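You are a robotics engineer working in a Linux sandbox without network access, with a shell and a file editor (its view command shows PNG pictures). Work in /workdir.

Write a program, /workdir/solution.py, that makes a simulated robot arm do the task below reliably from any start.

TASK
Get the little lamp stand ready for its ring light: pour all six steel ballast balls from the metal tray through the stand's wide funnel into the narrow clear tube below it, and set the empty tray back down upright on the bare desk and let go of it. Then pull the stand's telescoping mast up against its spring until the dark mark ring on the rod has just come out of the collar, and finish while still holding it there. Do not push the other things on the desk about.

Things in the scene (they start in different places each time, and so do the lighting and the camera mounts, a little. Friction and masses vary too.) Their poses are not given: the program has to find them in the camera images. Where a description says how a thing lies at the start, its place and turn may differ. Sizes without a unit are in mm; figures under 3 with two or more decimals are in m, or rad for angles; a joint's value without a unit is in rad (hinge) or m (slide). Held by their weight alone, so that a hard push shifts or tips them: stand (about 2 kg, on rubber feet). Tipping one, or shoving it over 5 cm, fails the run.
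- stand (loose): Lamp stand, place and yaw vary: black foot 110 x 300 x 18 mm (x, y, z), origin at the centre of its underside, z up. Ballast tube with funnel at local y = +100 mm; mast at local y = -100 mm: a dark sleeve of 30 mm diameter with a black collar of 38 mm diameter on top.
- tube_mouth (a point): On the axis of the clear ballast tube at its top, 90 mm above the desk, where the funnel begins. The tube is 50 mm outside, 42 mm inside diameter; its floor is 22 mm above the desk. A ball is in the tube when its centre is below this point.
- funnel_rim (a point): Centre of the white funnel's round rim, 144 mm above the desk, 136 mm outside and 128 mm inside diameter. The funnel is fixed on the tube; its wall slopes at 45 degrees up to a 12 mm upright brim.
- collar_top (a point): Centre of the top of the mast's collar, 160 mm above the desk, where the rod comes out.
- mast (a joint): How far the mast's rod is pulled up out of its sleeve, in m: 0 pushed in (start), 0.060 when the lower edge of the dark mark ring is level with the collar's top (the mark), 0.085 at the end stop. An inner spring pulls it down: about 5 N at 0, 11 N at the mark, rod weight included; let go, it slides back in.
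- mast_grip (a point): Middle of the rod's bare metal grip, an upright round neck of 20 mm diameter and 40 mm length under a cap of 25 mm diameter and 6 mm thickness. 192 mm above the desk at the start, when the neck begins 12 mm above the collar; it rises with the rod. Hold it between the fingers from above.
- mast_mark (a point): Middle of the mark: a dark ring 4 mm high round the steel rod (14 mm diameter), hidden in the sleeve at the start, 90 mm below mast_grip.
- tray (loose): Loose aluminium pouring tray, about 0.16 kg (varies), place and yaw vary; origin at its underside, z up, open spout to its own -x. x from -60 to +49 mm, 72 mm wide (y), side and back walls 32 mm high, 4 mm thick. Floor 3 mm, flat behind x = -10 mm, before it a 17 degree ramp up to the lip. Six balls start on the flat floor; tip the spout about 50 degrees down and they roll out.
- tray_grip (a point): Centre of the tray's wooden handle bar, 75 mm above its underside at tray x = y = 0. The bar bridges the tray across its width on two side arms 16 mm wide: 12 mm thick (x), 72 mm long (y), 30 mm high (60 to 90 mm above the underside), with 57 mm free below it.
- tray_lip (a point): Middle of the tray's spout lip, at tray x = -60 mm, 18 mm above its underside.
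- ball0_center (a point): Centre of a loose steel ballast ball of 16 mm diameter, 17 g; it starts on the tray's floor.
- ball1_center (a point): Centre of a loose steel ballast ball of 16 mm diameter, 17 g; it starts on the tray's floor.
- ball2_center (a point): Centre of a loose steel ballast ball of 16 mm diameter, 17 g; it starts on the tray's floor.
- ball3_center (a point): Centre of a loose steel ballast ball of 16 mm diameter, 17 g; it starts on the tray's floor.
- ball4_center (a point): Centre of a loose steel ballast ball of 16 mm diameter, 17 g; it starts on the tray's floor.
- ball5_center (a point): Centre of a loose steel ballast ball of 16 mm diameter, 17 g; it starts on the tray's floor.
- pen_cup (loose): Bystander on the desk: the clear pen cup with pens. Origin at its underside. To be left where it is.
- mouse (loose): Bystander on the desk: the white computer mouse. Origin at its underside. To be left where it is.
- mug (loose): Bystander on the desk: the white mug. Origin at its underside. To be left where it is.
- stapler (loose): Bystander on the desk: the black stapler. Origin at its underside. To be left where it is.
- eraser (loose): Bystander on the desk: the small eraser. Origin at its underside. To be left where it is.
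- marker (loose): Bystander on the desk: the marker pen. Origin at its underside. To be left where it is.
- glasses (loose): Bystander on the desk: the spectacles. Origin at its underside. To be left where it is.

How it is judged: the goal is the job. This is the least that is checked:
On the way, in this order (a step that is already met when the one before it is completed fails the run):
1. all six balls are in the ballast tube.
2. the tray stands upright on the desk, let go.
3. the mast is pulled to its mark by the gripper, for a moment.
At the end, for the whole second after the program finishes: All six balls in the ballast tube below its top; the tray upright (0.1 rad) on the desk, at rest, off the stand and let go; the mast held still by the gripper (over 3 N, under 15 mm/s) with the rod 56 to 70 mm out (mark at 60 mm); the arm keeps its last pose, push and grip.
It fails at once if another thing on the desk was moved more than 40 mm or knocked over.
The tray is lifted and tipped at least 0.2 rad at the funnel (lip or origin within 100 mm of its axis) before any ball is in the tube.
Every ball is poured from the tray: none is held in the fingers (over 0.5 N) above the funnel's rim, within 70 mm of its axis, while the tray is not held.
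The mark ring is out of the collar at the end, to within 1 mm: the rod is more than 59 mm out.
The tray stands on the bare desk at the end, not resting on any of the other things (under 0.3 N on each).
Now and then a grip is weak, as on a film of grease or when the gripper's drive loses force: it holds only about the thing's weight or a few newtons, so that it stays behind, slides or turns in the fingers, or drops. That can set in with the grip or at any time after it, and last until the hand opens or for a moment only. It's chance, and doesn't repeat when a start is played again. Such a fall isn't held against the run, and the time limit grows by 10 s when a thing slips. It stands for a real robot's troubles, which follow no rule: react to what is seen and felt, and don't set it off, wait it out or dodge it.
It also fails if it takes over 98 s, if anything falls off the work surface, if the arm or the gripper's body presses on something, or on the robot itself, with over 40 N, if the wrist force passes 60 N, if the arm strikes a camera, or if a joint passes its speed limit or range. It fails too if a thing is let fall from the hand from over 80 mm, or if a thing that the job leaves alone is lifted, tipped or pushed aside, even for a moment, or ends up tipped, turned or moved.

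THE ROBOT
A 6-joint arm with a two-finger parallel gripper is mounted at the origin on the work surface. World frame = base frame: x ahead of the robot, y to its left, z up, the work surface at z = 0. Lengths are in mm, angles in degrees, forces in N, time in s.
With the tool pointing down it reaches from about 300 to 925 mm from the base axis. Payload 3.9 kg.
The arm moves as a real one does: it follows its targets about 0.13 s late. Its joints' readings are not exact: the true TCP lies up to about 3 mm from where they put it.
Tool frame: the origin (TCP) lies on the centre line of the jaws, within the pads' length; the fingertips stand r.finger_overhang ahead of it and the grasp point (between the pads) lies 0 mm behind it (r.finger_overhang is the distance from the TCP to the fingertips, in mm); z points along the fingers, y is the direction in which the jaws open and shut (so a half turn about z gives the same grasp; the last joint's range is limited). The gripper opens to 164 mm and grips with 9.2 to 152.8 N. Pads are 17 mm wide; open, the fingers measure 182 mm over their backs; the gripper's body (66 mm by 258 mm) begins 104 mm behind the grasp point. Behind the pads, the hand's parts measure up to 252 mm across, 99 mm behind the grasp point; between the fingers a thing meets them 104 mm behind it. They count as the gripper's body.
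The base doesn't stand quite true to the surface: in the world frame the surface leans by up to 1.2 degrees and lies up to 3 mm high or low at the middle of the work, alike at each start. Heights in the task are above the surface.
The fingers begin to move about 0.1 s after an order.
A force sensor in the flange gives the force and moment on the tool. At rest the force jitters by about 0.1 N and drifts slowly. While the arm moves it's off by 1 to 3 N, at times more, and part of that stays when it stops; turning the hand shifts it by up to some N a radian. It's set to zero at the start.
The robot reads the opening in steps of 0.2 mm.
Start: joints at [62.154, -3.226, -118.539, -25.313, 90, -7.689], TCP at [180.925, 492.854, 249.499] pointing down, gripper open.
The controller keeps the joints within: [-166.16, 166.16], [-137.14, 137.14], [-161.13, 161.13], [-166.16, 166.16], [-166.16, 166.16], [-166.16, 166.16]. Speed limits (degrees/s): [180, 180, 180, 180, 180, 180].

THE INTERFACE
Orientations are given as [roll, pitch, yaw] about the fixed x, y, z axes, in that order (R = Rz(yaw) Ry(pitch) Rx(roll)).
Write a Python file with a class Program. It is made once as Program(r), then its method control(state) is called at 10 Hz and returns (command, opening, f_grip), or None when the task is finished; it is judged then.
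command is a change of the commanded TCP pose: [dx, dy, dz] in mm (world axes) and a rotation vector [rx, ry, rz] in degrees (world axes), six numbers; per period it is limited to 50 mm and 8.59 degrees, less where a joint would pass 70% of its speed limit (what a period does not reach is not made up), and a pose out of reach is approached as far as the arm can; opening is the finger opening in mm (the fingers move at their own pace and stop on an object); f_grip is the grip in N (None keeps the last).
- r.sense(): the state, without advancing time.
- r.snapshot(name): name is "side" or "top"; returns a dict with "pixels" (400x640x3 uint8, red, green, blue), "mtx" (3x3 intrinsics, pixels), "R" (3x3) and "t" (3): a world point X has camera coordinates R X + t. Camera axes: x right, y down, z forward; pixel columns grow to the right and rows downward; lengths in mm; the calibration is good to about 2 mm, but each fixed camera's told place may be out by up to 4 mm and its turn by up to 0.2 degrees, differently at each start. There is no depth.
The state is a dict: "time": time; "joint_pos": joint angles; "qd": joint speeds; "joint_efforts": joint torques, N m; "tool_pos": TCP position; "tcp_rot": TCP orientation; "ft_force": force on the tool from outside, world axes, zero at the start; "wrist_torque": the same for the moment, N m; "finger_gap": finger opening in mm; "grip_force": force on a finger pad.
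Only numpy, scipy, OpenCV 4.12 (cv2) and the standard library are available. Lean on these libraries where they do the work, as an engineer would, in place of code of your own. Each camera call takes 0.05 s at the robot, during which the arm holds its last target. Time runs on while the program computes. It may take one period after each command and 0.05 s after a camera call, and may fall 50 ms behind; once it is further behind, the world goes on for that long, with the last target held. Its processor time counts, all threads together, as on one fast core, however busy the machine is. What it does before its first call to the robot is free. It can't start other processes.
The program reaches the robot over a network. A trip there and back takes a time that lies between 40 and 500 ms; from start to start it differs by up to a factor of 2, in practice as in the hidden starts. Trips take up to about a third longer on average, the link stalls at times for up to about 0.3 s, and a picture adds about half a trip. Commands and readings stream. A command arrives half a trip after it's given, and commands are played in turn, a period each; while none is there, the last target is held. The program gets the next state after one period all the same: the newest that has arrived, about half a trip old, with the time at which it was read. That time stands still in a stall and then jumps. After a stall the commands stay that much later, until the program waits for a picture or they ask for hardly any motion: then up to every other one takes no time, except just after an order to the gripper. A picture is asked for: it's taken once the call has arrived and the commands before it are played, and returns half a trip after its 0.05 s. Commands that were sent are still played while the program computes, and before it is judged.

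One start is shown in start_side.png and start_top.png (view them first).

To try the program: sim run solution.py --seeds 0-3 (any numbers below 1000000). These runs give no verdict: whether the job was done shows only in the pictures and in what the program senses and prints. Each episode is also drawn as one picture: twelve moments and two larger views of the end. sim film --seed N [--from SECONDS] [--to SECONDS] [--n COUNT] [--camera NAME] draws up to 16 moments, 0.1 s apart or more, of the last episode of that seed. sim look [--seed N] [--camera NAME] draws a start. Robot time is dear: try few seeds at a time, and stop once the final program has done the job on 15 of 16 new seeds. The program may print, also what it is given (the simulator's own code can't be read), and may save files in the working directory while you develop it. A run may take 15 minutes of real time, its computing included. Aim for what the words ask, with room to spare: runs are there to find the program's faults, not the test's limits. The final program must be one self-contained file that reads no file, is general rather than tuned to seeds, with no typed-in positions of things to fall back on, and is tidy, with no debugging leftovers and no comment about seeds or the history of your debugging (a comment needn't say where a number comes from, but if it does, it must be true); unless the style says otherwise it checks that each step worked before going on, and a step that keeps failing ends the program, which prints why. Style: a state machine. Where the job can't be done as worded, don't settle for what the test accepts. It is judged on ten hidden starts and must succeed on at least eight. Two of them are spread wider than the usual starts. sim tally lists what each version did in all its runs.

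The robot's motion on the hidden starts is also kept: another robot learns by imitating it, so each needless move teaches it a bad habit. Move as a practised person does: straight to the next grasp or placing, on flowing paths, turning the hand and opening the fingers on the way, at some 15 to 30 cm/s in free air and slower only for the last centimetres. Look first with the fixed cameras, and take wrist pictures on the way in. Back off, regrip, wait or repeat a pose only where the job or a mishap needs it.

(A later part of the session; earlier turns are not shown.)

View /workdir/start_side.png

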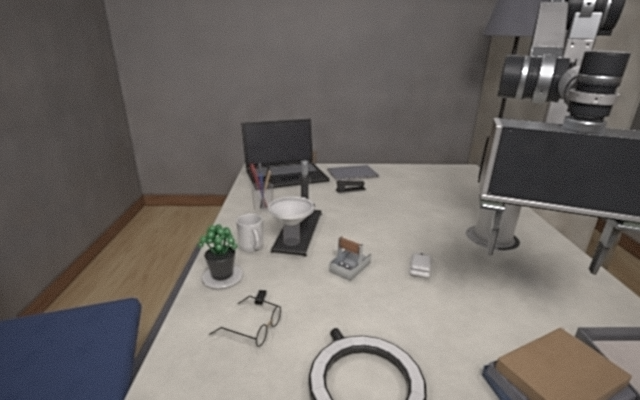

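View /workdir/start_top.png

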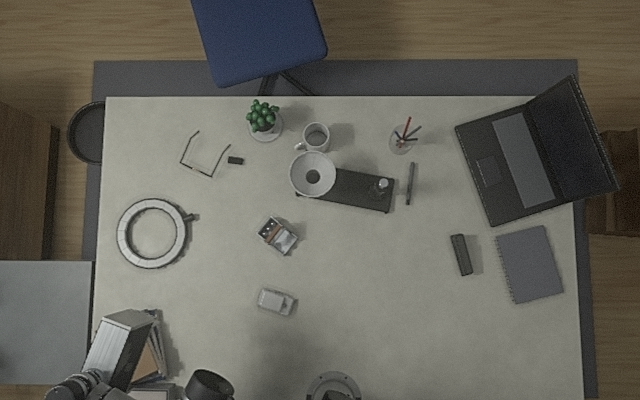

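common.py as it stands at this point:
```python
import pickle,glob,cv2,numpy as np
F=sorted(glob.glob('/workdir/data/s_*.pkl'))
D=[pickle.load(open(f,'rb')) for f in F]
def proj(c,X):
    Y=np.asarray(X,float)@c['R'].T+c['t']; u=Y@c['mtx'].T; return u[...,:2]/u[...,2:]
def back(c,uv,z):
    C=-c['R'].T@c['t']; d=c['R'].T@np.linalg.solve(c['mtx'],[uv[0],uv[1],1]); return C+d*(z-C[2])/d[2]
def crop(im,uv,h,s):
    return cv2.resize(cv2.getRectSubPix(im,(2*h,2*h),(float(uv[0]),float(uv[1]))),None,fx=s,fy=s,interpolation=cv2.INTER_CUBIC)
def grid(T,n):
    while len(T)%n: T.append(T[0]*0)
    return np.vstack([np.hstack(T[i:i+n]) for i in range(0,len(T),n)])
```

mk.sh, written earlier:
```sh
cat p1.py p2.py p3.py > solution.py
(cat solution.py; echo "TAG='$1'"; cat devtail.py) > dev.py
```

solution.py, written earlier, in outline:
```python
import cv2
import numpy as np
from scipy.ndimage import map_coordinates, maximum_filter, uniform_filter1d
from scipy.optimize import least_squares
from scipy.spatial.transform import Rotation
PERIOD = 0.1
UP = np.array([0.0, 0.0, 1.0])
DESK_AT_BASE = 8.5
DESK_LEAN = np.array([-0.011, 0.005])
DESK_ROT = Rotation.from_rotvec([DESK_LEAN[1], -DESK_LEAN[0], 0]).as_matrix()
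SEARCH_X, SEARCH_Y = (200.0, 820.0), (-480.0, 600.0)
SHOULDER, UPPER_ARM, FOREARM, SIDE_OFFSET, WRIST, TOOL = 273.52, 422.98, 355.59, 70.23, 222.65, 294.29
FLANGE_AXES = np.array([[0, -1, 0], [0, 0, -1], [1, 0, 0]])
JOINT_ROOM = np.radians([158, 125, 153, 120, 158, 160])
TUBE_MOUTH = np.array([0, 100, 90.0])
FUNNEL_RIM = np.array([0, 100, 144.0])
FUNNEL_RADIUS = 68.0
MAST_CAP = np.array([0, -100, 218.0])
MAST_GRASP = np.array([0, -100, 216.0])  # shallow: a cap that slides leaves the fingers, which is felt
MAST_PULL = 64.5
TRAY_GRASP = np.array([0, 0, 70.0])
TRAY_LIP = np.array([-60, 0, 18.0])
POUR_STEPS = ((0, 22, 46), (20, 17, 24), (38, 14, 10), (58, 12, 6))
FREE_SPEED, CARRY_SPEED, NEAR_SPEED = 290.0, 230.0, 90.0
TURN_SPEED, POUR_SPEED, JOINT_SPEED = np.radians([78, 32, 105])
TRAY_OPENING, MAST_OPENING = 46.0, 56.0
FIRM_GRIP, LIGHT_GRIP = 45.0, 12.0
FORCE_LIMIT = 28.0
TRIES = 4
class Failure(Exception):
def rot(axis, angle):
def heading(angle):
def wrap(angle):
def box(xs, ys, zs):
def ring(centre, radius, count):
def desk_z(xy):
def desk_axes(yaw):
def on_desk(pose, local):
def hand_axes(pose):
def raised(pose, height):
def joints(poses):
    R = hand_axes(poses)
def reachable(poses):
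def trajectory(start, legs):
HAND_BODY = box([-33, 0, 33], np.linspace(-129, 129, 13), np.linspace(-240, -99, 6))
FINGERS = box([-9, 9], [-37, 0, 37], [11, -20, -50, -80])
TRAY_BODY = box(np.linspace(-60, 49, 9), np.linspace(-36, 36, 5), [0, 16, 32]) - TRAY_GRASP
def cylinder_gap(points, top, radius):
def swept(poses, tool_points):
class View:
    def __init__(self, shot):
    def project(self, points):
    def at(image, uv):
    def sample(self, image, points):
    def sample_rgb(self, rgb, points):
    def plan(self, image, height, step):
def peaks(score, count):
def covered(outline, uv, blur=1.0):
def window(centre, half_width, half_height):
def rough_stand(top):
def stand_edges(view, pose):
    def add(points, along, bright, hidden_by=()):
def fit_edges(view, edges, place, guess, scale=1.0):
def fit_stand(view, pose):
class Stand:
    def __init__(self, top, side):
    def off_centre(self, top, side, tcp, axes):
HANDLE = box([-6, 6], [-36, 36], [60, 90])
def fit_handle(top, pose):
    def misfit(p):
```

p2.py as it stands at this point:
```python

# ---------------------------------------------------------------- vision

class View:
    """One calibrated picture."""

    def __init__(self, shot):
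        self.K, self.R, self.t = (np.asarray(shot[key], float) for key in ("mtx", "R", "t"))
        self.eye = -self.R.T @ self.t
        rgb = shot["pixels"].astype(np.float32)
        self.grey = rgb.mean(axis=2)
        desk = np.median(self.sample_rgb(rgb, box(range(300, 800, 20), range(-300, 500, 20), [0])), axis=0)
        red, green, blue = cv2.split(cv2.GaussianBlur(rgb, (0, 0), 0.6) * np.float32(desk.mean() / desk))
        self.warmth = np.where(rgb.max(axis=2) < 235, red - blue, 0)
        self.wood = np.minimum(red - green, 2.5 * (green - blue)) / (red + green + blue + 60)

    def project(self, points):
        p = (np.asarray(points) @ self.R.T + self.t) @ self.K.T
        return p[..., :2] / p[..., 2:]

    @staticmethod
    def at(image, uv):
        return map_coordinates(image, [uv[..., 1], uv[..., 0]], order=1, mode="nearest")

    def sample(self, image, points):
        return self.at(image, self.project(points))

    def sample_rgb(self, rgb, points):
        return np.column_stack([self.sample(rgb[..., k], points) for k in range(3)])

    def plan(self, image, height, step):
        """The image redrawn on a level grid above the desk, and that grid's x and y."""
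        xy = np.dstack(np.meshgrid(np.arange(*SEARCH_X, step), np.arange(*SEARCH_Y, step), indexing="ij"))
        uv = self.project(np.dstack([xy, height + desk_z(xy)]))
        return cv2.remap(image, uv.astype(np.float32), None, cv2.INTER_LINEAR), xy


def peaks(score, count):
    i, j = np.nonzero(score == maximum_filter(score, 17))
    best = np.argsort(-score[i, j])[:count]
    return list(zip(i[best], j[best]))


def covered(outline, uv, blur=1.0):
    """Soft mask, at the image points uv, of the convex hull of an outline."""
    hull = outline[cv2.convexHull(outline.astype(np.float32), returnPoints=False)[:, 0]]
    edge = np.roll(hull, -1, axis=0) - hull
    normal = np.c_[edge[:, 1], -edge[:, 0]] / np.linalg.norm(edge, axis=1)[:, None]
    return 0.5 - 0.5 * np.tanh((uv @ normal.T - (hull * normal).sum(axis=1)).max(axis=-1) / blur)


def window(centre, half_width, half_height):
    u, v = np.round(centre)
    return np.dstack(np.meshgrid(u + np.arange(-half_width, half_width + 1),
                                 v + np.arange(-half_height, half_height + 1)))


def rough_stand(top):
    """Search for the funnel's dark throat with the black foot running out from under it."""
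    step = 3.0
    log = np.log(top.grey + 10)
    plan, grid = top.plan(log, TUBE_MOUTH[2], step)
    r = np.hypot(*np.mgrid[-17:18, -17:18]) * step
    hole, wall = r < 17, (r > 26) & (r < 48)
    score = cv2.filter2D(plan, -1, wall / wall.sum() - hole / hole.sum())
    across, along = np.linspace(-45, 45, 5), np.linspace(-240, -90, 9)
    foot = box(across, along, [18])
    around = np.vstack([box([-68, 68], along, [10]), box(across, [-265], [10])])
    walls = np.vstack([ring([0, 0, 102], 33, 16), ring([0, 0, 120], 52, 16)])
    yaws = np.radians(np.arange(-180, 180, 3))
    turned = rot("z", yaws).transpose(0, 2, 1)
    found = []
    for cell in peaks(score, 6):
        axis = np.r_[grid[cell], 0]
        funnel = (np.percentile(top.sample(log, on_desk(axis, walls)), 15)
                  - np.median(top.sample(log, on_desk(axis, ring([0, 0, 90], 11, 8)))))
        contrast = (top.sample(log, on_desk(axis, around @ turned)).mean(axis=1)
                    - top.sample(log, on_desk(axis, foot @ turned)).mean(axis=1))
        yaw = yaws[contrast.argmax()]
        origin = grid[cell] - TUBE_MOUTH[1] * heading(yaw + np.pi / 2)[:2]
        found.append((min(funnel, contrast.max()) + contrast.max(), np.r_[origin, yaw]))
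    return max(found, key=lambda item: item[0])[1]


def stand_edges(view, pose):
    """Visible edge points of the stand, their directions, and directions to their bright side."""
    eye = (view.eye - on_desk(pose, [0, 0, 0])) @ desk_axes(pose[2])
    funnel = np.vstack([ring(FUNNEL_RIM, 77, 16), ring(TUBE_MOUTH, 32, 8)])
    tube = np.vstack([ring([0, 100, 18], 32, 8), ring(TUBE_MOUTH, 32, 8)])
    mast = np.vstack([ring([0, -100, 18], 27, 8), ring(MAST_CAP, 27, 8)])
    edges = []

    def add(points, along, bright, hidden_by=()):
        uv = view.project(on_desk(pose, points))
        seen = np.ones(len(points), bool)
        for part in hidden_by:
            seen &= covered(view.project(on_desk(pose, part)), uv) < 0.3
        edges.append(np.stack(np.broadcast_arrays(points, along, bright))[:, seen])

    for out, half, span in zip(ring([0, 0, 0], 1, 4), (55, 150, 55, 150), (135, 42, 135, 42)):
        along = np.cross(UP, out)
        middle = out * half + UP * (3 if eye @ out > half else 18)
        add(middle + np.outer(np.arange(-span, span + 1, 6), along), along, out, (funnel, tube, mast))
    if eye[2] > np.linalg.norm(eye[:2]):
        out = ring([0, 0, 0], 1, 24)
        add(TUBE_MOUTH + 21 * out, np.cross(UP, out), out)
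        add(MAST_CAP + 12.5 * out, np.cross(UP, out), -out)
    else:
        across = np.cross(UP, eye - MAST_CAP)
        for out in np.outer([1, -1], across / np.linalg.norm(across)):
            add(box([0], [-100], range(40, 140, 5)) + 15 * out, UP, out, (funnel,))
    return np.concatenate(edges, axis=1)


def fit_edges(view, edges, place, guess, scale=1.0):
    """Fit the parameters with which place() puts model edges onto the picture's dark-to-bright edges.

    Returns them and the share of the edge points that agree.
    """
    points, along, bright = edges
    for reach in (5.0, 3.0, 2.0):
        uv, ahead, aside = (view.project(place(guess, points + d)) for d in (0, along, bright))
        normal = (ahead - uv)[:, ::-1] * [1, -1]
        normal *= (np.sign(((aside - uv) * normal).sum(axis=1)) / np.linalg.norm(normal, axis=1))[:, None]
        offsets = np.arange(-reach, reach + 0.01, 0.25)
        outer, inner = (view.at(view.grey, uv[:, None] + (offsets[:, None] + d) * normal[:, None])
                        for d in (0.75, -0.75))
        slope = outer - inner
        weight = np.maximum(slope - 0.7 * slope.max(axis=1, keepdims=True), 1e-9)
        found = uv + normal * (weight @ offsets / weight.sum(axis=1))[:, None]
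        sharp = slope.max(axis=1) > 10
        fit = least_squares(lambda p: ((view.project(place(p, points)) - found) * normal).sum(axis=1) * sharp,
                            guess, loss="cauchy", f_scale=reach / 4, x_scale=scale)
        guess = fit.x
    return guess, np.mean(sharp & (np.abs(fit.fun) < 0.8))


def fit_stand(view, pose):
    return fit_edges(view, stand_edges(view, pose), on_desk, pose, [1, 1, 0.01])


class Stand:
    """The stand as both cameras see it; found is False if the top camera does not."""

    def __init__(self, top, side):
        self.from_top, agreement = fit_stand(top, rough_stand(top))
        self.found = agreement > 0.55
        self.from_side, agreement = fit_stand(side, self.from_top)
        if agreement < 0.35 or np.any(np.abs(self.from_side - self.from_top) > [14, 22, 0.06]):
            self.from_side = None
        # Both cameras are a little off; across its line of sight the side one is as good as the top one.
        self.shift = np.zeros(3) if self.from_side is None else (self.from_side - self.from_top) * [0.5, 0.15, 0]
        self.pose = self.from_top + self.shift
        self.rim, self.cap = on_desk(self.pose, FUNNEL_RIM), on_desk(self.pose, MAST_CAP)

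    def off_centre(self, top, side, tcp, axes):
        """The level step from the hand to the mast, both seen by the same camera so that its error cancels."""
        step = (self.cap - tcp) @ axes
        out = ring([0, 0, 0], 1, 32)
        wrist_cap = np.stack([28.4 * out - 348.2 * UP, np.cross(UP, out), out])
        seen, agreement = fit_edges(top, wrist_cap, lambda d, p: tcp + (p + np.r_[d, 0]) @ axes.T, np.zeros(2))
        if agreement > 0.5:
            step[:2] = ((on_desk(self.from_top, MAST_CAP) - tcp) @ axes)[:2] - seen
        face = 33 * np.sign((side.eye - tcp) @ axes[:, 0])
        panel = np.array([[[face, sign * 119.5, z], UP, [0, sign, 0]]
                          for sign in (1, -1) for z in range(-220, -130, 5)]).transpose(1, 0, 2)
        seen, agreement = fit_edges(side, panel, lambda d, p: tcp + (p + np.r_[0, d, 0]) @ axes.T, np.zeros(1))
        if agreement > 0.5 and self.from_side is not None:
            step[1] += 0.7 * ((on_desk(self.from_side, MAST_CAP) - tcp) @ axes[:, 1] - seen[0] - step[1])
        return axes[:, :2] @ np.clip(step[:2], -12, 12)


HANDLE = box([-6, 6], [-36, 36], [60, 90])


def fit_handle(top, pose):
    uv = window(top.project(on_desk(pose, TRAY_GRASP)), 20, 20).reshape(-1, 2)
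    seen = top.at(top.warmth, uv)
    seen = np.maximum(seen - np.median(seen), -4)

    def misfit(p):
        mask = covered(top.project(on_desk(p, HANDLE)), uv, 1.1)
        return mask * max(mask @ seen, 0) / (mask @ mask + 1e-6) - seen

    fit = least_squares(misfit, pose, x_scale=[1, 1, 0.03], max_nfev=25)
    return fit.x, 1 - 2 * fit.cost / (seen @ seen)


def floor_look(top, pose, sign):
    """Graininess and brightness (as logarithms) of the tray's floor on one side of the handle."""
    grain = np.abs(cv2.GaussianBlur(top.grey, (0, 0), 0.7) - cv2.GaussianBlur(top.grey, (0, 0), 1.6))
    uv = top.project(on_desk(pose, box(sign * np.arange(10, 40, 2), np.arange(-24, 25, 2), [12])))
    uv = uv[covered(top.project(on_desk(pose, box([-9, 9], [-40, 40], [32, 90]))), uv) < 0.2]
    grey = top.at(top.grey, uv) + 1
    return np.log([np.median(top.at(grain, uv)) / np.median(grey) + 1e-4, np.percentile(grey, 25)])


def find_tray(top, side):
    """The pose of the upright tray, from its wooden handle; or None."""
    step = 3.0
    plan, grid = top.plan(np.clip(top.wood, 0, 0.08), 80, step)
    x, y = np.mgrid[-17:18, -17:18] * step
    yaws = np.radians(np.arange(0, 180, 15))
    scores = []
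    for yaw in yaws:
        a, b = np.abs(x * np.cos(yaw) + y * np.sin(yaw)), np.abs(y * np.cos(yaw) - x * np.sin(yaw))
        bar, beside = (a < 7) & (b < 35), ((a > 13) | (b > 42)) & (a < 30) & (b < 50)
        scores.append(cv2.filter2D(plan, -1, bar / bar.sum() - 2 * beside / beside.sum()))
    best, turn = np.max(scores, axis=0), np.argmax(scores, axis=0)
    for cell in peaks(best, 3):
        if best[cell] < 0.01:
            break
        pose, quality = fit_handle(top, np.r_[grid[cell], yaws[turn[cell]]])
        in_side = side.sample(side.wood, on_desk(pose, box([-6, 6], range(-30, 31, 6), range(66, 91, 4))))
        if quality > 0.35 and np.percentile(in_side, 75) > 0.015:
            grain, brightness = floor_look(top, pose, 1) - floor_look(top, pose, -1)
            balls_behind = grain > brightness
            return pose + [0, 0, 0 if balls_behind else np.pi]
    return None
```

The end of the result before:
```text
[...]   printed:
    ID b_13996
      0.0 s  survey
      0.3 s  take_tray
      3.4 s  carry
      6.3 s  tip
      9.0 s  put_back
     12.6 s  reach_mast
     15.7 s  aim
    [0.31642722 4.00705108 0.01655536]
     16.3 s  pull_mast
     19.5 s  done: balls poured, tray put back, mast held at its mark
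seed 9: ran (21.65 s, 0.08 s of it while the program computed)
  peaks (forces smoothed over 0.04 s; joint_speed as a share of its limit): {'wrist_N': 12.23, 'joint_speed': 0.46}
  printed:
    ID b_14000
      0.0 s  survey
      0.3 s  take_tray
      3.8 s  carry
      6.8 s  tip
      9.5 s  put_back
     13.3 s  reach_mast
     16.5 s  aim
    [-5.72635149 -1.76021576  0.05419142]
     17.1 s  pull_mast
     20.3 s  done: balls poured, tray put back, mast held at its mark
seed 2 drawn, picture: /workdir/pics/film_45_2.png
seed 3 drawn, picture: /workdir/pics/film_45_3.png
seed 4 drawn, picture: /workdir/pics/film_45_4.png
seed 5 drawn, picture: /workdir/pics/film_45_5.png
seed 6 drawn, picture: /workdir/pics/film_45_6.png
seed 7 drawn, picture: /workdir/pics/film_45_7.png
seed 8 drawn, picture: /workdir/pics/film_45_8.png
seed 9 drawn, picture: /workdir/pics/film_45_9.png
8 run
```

```bash
cd /workdir; cat > ov.py <<'E'
from common import *
import sys
from solution import *
np.set_printoptions(precision=1,suppress=True,linewidth=250)
T=[]
for n in sys.argv[1:]:
    L=pickle.load(open(n,'rb')); P=L['pics']; log=L['log']
    g=lambda x:(255*(x['pixels'][...,::-1]/255.)**.8).astype(np.uint8)
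    c,i,p,x=P[2]; T.append(crop(g(x),proj(x,p[:3]-[0,0,30]),32,5))
    c,i,p,x=[q for q in P if q[0]=='top'][-1]
    T.append(crop(g(x),proj(x,on_desk(L['tray'],[0,0,40])),32,5)); T.append(crop(g(x),proj(x,on_desk(L['stand'],[0,100,100])),32,5))
    c2,i2,p,x=P[-2]; T.append(crop(g(x),proj(x,on_desk(L['stand'],[0,-100,215])),32,5))
    c2,i2,p,x=P[-1]; T.append(crop(g(x),proj(x,on_desk(L['stand'],[0,-100,215])),32,5))
    T.append(crop(g(x),proj(x,on_desk(L['stand'],[0,100,70])),32,5))
    F=np.array([l[0]['ft_force'] for l in log[i:]]); F=F-F[:2].mean(0); z=np.array([l[0]['tool_pos'][2] for l in log[i:]])-L['mast'][2]
    print(n,'gap',round(log[-1][0]['finger_gap'],1),'lat',np.abs(F[:,:2]).max(0),F[-1]); print('  z',z[7:]);print('  F',F[7:,2])
cv2.imwrite('pics/z.png',grid(T[:24],6))
if len(T)>24: cv2.imwrite('pics/z2.png',grid(T[24:],6))
E
python3 ov.py logs/b_*
```

View /workdir/pics/z.png

View /workdir/pics/z2.png

```text
logs/b_12902.pkl gap 23.4 lat [6.3 3.2] [  1.3   2.9 -12.5]
  z [ 0.5  0.9  0.9  0.9  0.9  1.2  2.7  6.9 12.7 20.3 27.7 34.2 42.  48.9 55.1 59.6 62.7 64.1 64.6 64.7 64.8 64.8 64.8 64.9 64.9 64.9 64.9]
  F [ -0.3   0.3   0.4   0.4  -1.1  -6.1  -6.7  -7.3  -8.6  -8.8  -8.7 -10.8 -10.5 -11.3 -11.7 -11.9 -12.8 -12.6 -12.6 -12.6 -12.8 -12.6 -12.8 -12.6 -12.5 -12.7 -12.5]
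logs/b_12904.pkl gap 23.4 lat [6.3 3.2] [  1.1   3.2 -12.1]
  z [ 0.3  0.9  0.9  0.9  0.9  1.   2.3  6.4 13.  20.  27.  34.  41.  47.9 54.3 59.3 62.5 64.1 64.5 64.7 64.8 64.8 64.9 64.9 64.9 64.9 64.9]
  F [  0.   -1.   -0.6  -0.8  -1.7  -4.3  -6.7  -7.1  -7.9  -7.6  -9.1  -9.9  -9.9 -10.3 -11.3 -11.5 -11.8 -11.8 -12.6 -12.2 -12.4 -12.1 -12.3 -12.  -12.3 -12.3 -12.1]
logs/b_12907.pkl gap 23.4 lat [7.4 3.5] [ -0.1   3.2 -12.2]
  z [ 0.5  1.1  1.   1.   1.1  1.2  1.6  6.  12.5 19.6 26.2 33.3 40.9 47.3 54.2 59.3 62.3 64.  64.6 64.6 64.8 64.8 64.9 64.9 64.9 64.9 64.9]
  F [  0.    1.3   1.5   1.2   1.5  -1.9  -6.9  -7.1  -7.3  -8.8  -9.5  -8.8 -10.4 -10.8 -11.5 -11.7 -11.3 -12.2 -12.6 -12.4 -12.6 -12.6 -12.5 -12.4 -12.3 -12.5 -12.2]
logs/b_12909.pkl gap 23.4 lat [4.2 3.4] [ -0.7  -0.4 -13.7]
  z [ 0.4  0.5  0.4  0.5  0.5  0.6  2.7  7.3 13.3 20.1 27.1 34.1 41.  47.9 54.2 59.2 62.5 64.  64.5 64.7 64.7 64.8 64.8 64.9 64.9 64.9 64.9]
  F [ -0.7  -1.6  -1.6  -1.5  -2.9  -7.   -7.2  -7.6  -8.7  -8.4  -8.6  -9.6 -10.8 -11.3 -11.3 -11.8 -11.9 -12.8 -13.  -13.1 -13.6 -13.6 -13.6 -13.3 -13.5 -13.1 -13.7]
logs/b_13842.pkl gap 23.4 lat [6.1 2.1] [ -1.2   1.7 -13.1]
  z [ 0.3  0.6  0.6  0.6  0.6  0.8  3.3  8.1 14.4 21.3 28.3 35.2 42.3 43.4 54.1 55.6 58.6 62.  63.8 64.5 64.7 64.7 64.7 64.8 64.8 64.8 64.9]
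  F [ -2.1  -3.3  -3.   -3.   -4.4  -6.8  -7.   -7.1  -8.2  -9.   -9.4  -9.6 -11.2 -10.8 -10.8 -13.1 -12.6 -12.3 -12.9 -13.1 -13.1 -13.  -12.9 -13.1 -12.9 -13.1 -13.1]
logs/b_13943.pkl gap 23.4 lat [2.7 4. ] [ -1.3   3.2 -12.4]
  z [ 0.2  0.2  0.1  0.2  0.2  0.3  1.9  6.2 12.3 19.2 26.9 33.9 41.  47.9 54.2 59.3 62.6 64.1 64.6 64.7 64.7 64.8 64.9 64.9 64.9 64.9 64.9]
  F [ -0.2   0.8   0.8   0.7   1.   -5.7  -6.8  -7.5  -7.3  -8.4  -9.2 -10.3 -10.  -10.9 -11.8 -11.5 -12.  -12.4 -12.7 -12.8 -12.5 -12.5 -13.  -12.5 -12.6 -12.6 -12.4]
logs/b_13996.pkl gap 23.4 lat [6.7 4.2] [  0.3   3.2 -11.9]
  z [ 0.5  0.9  0.9  0.9  1.   1.1  3.7  8.9 15.4 22.3 22.8 33.9 36.3 41.9 48.6 54.8 59.6 62.7 64.2 64.6 64.7 64.8 64.9 64.9 64.9 65.  65. ]
  F [  2.   -1.5  -1.7  -1.5  -2.5  -6.1  -6.7  -7.5  -7.6  -8.6  -8.7  -8.2 -11.1 -10.4 -10.8 -11.5 -11.4 -12.  -11.6 -12.2 -12.3 -12.7 -12.3 -12.1 -12.3 -12.2 -11.9]
logs/b_14000.pkl gap 23.4 lat [8.2 4.5] [ -1.1   2.4 -13. ]
  z [ 0.4  0.7  0.7  0.7  0.7  0.7  2.8  7.5 13.7 20.6 27.8 35.  42.2 49.1 55.4 60.1 63.  64.3 64.6 64.8 64.8 64.8 64.9 64.9 64.9 64.9 64.9]
  F [ -1.2  -2.5  -1.9  -0.7  -1.6  -5.6  -6.5  -7.3  -7.8  -8.4  -9.1 -10.1 -10.1 -10.9 -11.3 -11.3 -11.7 -12.8 -12.6 -12.5 -12.9 -13.1 -12.3 -12.6 -12.8 -12.8 -13. ]
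```

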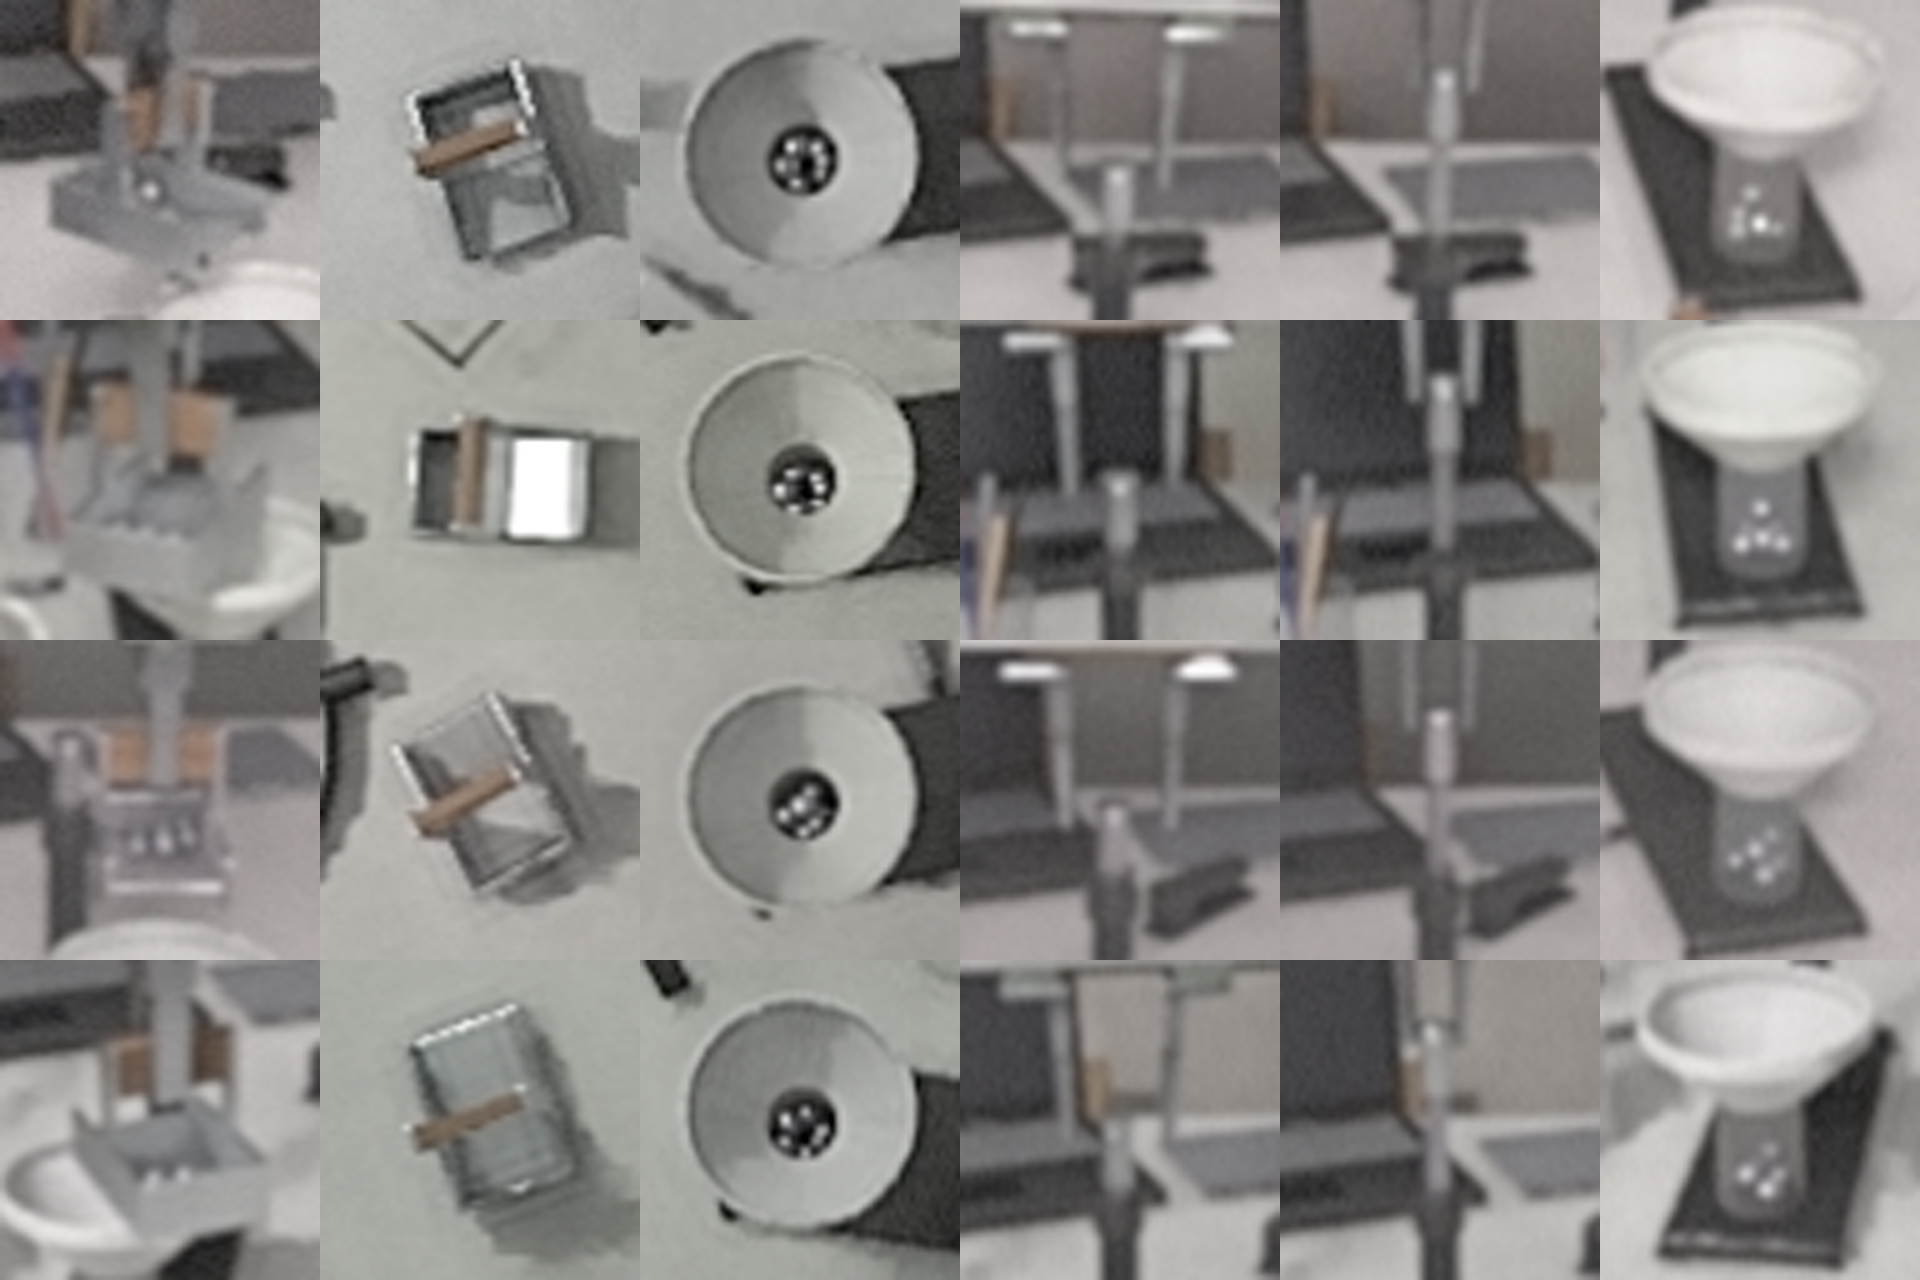

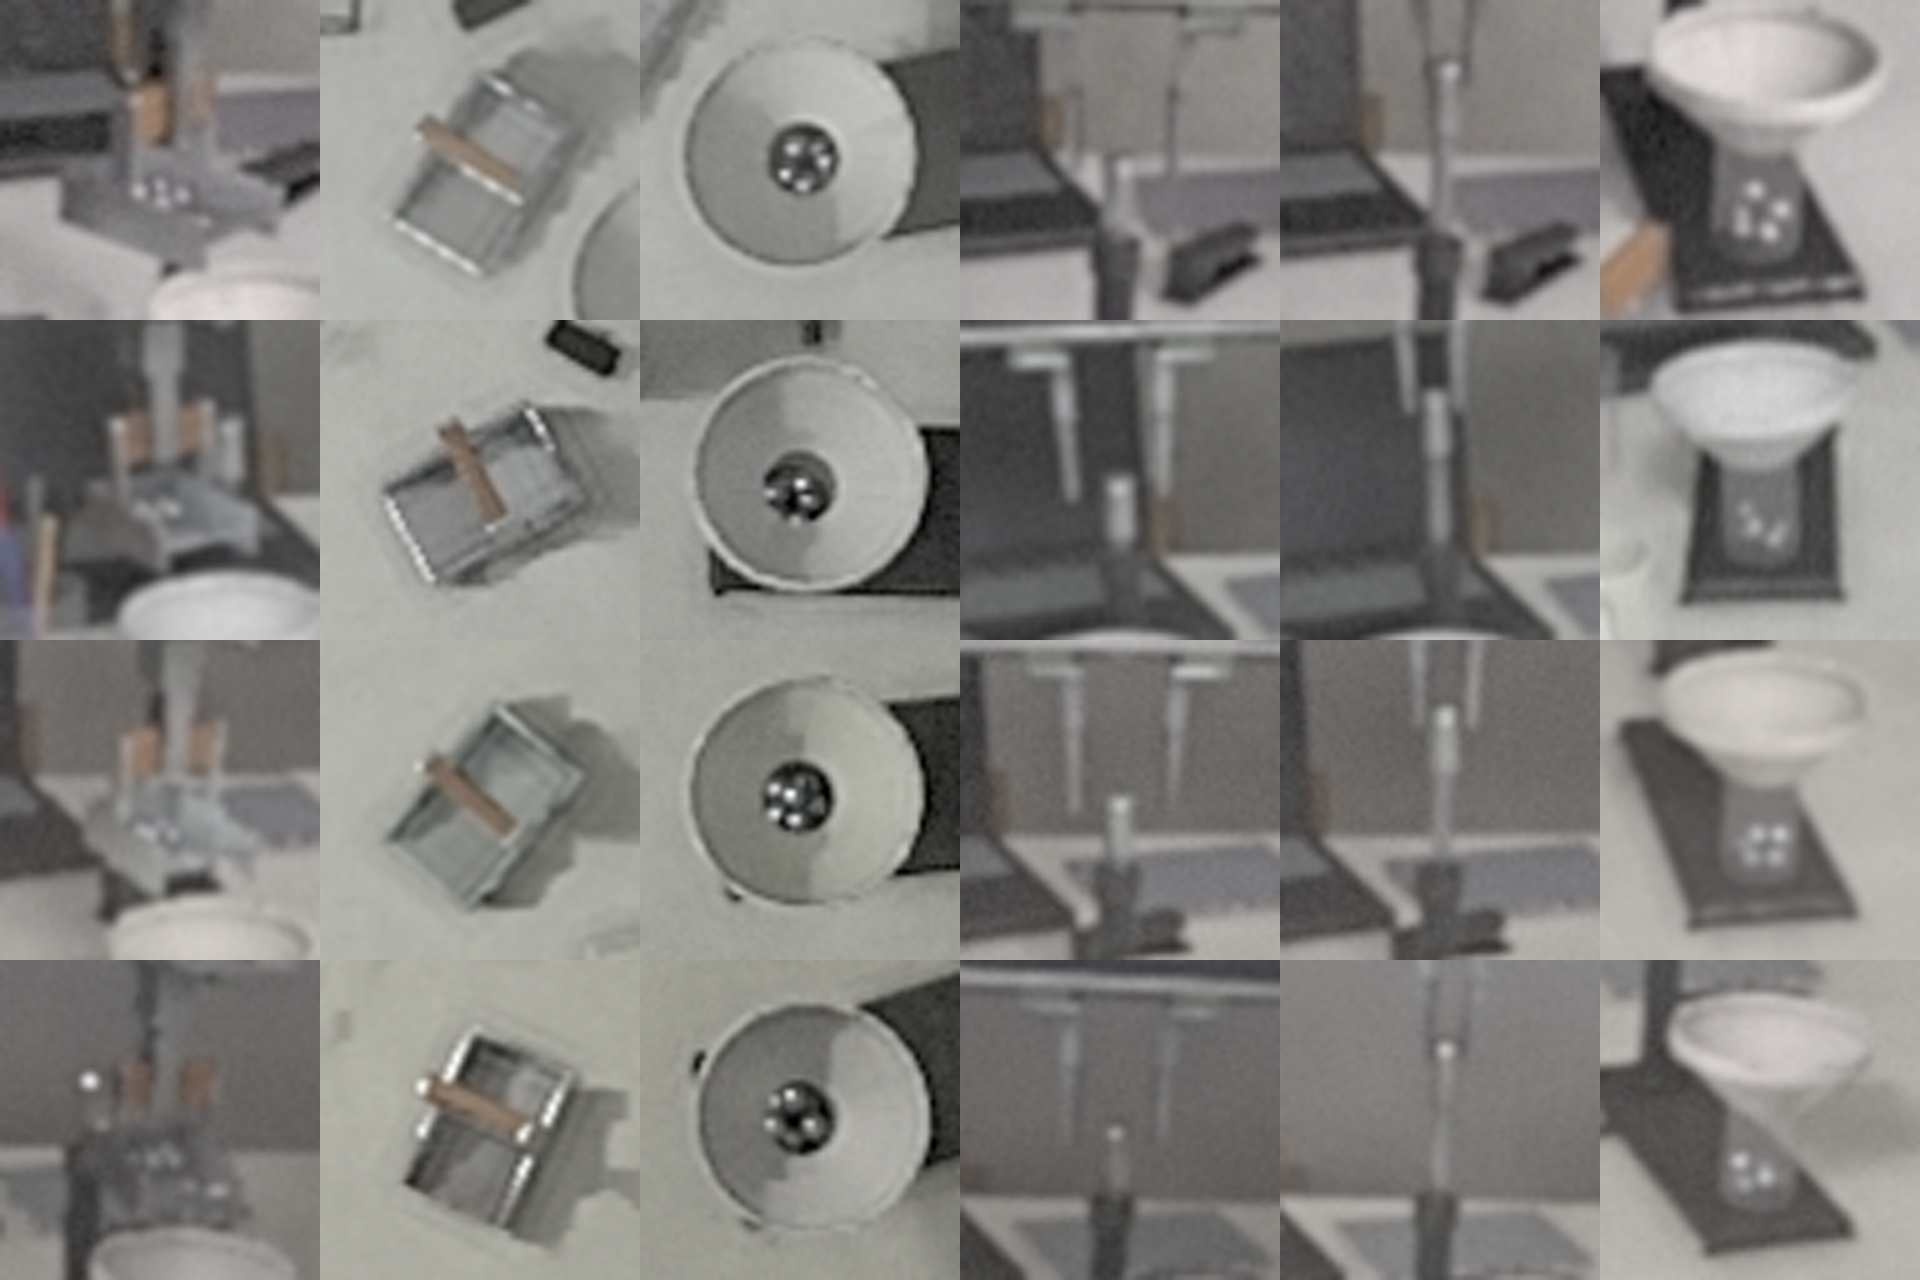

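```bash
cd /workdir; python3 - <<'E'
s=open('p2.py').read()
s=s.replace('''def find_tray(top, side):''','''def handle_offset(side, points_of):
    """How far the handle shows above where points_of(local) puts it; None if it is not there."""
    bar = box([0], np.r_[-30:-11:3, 12:31:3], range(63, 90, 3))
    beyond = box([0], np.r_[-30:-11:3, 12:31:3], [48, 52, 56, 98, 102, 106])
    shifts = box([0], range(-9, 10, 3), np.arange(-33, 27.1, 1.5))
    across = np.outer(shifts[:, 1], side.R[0]) + np.outer(shifts[:, 2], UP)
    wood = np.clip(side.wood, 0, 0.05)
    on, off = (side.sample(wood, points_of(part) + across[:, None]).mean(axis=1) for part in (bar, beyond))
    best = np.argmax(on - off)
    return shifts[best, 2], (on - off)[best]


def glint(view, points):
    """The strongest point highlight, such as a steel ball makes, at any of some points."""
    uv = view.project(points)[:, None]
    around = view.at(view.grey, uv + ring([0, 0, 0], 2.4, 12)[:, :2])
    return np.max(view.at(view.grey, uv)[:, 0] - around.max(axis=1))


def find_tray(top, side):''')
open('p2.py','w').write(s)
E
sh mk.sh b; cat > t4.py <<'E'
from common import *
from solution import *
np.set_printoptions(precision=2,suppress=True,linewidth=200)
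FL=box(np.arange(-40,41,1.5),np.arange(-26,27,1.5),[18])
TH=box(np.arange(-14,15,1.5),np.arange(86,115,1.5),[42]); TH=TH[np.hypot(TH[:,0],TH[:,1]-100)<15]
TS=box(np.arange(-18,19,1.5),[100],np.arange(26,62,1.5))
def gl(top,t):
    P=on_desk(t,FL); m=covered(top.project(on_desk(t,box([-9,9],[-40,40],[32,90]))),top.project(P))<.2
    return glint(top,P[m])
for k,d in enumerate(D):
    top,side=View(d['top'][0]),View(d['side'][0]); S=Stand(top,side); t=find_tray(top,side)
    print(k,'tray %.0f tube %.0f %.0f'%(gl(top,t),glint(top,on_desk(S.from_top,TH)),glint(side,on_desk(S.pose,TS))),np.array(handle_offset(side,lambda p:on_desk(t+S.shift,p)))*[1,100],S.from_side is None)
for n in sorted(glob.glob('logs/b_*')):
    L=pickle.load(open(n,'rb'));P=L['pics']; top=View(P[3][3]); side=View(P[4][3]); t,q=fit_handle(top,L['tray'])
    c,i,p,x=P[2]; st=L['log'][i][0]; print(n,t-L['tray'],'%.2f tray %.0f tube %.0f %.0f'%(q,gl(top,t),glint(top,on_desk(L['standtop'],TH)),glint(side,on_desk(L['stand'],TS))),np.array(handle_offset(View(x),lambda b:swept(p,(b-TRAY_GRASP)@L['to_tool'].T)[0]))*[1,100],st['tool_pos']-p[:3],end=' ')
    s2=View(P[-1][3]); z=np.arange(190,228,.5)
    best=[]
    for dx in np.arange(-10,10.1,1):
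        a=lambda v,h:v.sample(v.grey,on_desk(L['stand'],[0,-100,0])+box(dx+np.array([-3,0,3]),[0],z+h)).reshape(3,-1).mean(0)
        best.append(a(side,0).max())
    dx=np.arange(-10,10.1,1)[np.argmax(best)]
    H=np.arange(45,80,.5);print('rod',H[np.argmax([np.corrcoef(np.diff(a(side,0)),np.diff(a(s2,h)))[0,1] for h in H])])
E
python3 t4.py
```

```text
0 tray 89 tube 4 2 [3.   4.29] False
1 tray 178 tube 9 3 [0.   4.24] False
2 tray 108 tube 4 3 [3.   2.64] False
3 tray 81 tube 4 2 [6.   3.52] False
4 tray 175 tube 2 2 [1.5  3.68] False
5 tray 89 tube 3 3 [-4.5   4.35] False
6 tray 134 tube 4 3 [3.  3.1] False
7 tray 95 tube 9 3 [-1.5   4.04] False
8 tray 113 tube 3 2 [9.  2.8] False
9 tray 156 tube 3 3 [3.   2.56] False
10 tray 89 tube 1 2 [-3.   4.3] False
11 tray 139 tube 6 4 [9.  2.8] False
12 tray 64 tube 4 3 [4.5  3.58] False
13 tray 165 tube 3 3 [7.5  3.37] False
14 tray 83 tube 3 5 [24.    1.62] False
15 tray 72 tube 2 3 [1.5  3.05] False
16 tray 128 tube 5 4 [4.5  2.75] False
17 tray 149 tube 4 2 [18.    2.37] False
18 tray 75 tube 6 3 [-4.5  4. ] False
19 tray 123 tube 2 3 [15.    2.81] False
20 tray 162 tube 8 5 [6.   2.92] False
21 tray 95 tube 3 4 [9.   2.62] False
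22 tray 161 tube 4 4 [3.   3.12] False
23 tray 159 tube 4 5 [-3.    4.38] False
24 tray 136 tube 6 3 [1.5  4.36] False
25 tray 102 tube 3 3 [-1.5   3.64] False
26 tray 101 tube 3 3 [19.5   1.69] False
27 tray 155 tube 7 3 [24.    1.94] False
28 tray 141 tube 4 3 [22.5   1.57] False
29 tray 92 tube 5 2 [-7.5   4.15] False
30 tray 121 tube 4 4 [-1.5   3.39] True
31 tray 166 tube 2 3 [3.   4.23] False
logs/b_12902.pkl [5.41 1.9  0.02] 0.87 tray 19 tube 146 112 [-3.    2.83] [0.17 3.57 0.9 ] rod 65.0
logs/b_12904.pkl [ 1.08 -0.72 -0.  ] 0.83 tray 0 tube 115 70 [-1.5   3.83] [-1.2   3.38  0.62] rod 65.0
logs/b_12907.pkl [-0.97  0.06  0.04] 0.86 tray 6 tube 111 67 [-7.5   3.93] [-2.52 26.74  1.56] rod 64.5
logs/b_12909.pkl [ 0.24  1.01 -0.01] 0.73 tray 5 tube 136 59 [0.   3.75] [-4.14  3.42  0.49] rod 48.0
logs/b_13842.pkl [-0.39  1.28  0.02] 0.85 tray 6 tube 150 86 [0.   2.84] [0.54 3.86 0.61] rod 64.0
logs/b_13943.pkl [ 0.72  0.44 -0.01] 0.74 tray 6 tube 153 32 [-1.5   3.53] [-1.07  8.25  0.57] rod 64.5
logs/b_13996.pkl [ 1.69  1.   -0.01] 0.74 tray 7 tube 148 81 [1.5  3.36] [-1.86 10.22  0.38] rod 65.5
logs/b_14000.pkl [ 3.13 -4.76  0.03] 0.79 tray 10 tube 132 38 [-9.    3.35] [3.06 6.03 1.14] rod 64.5
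```

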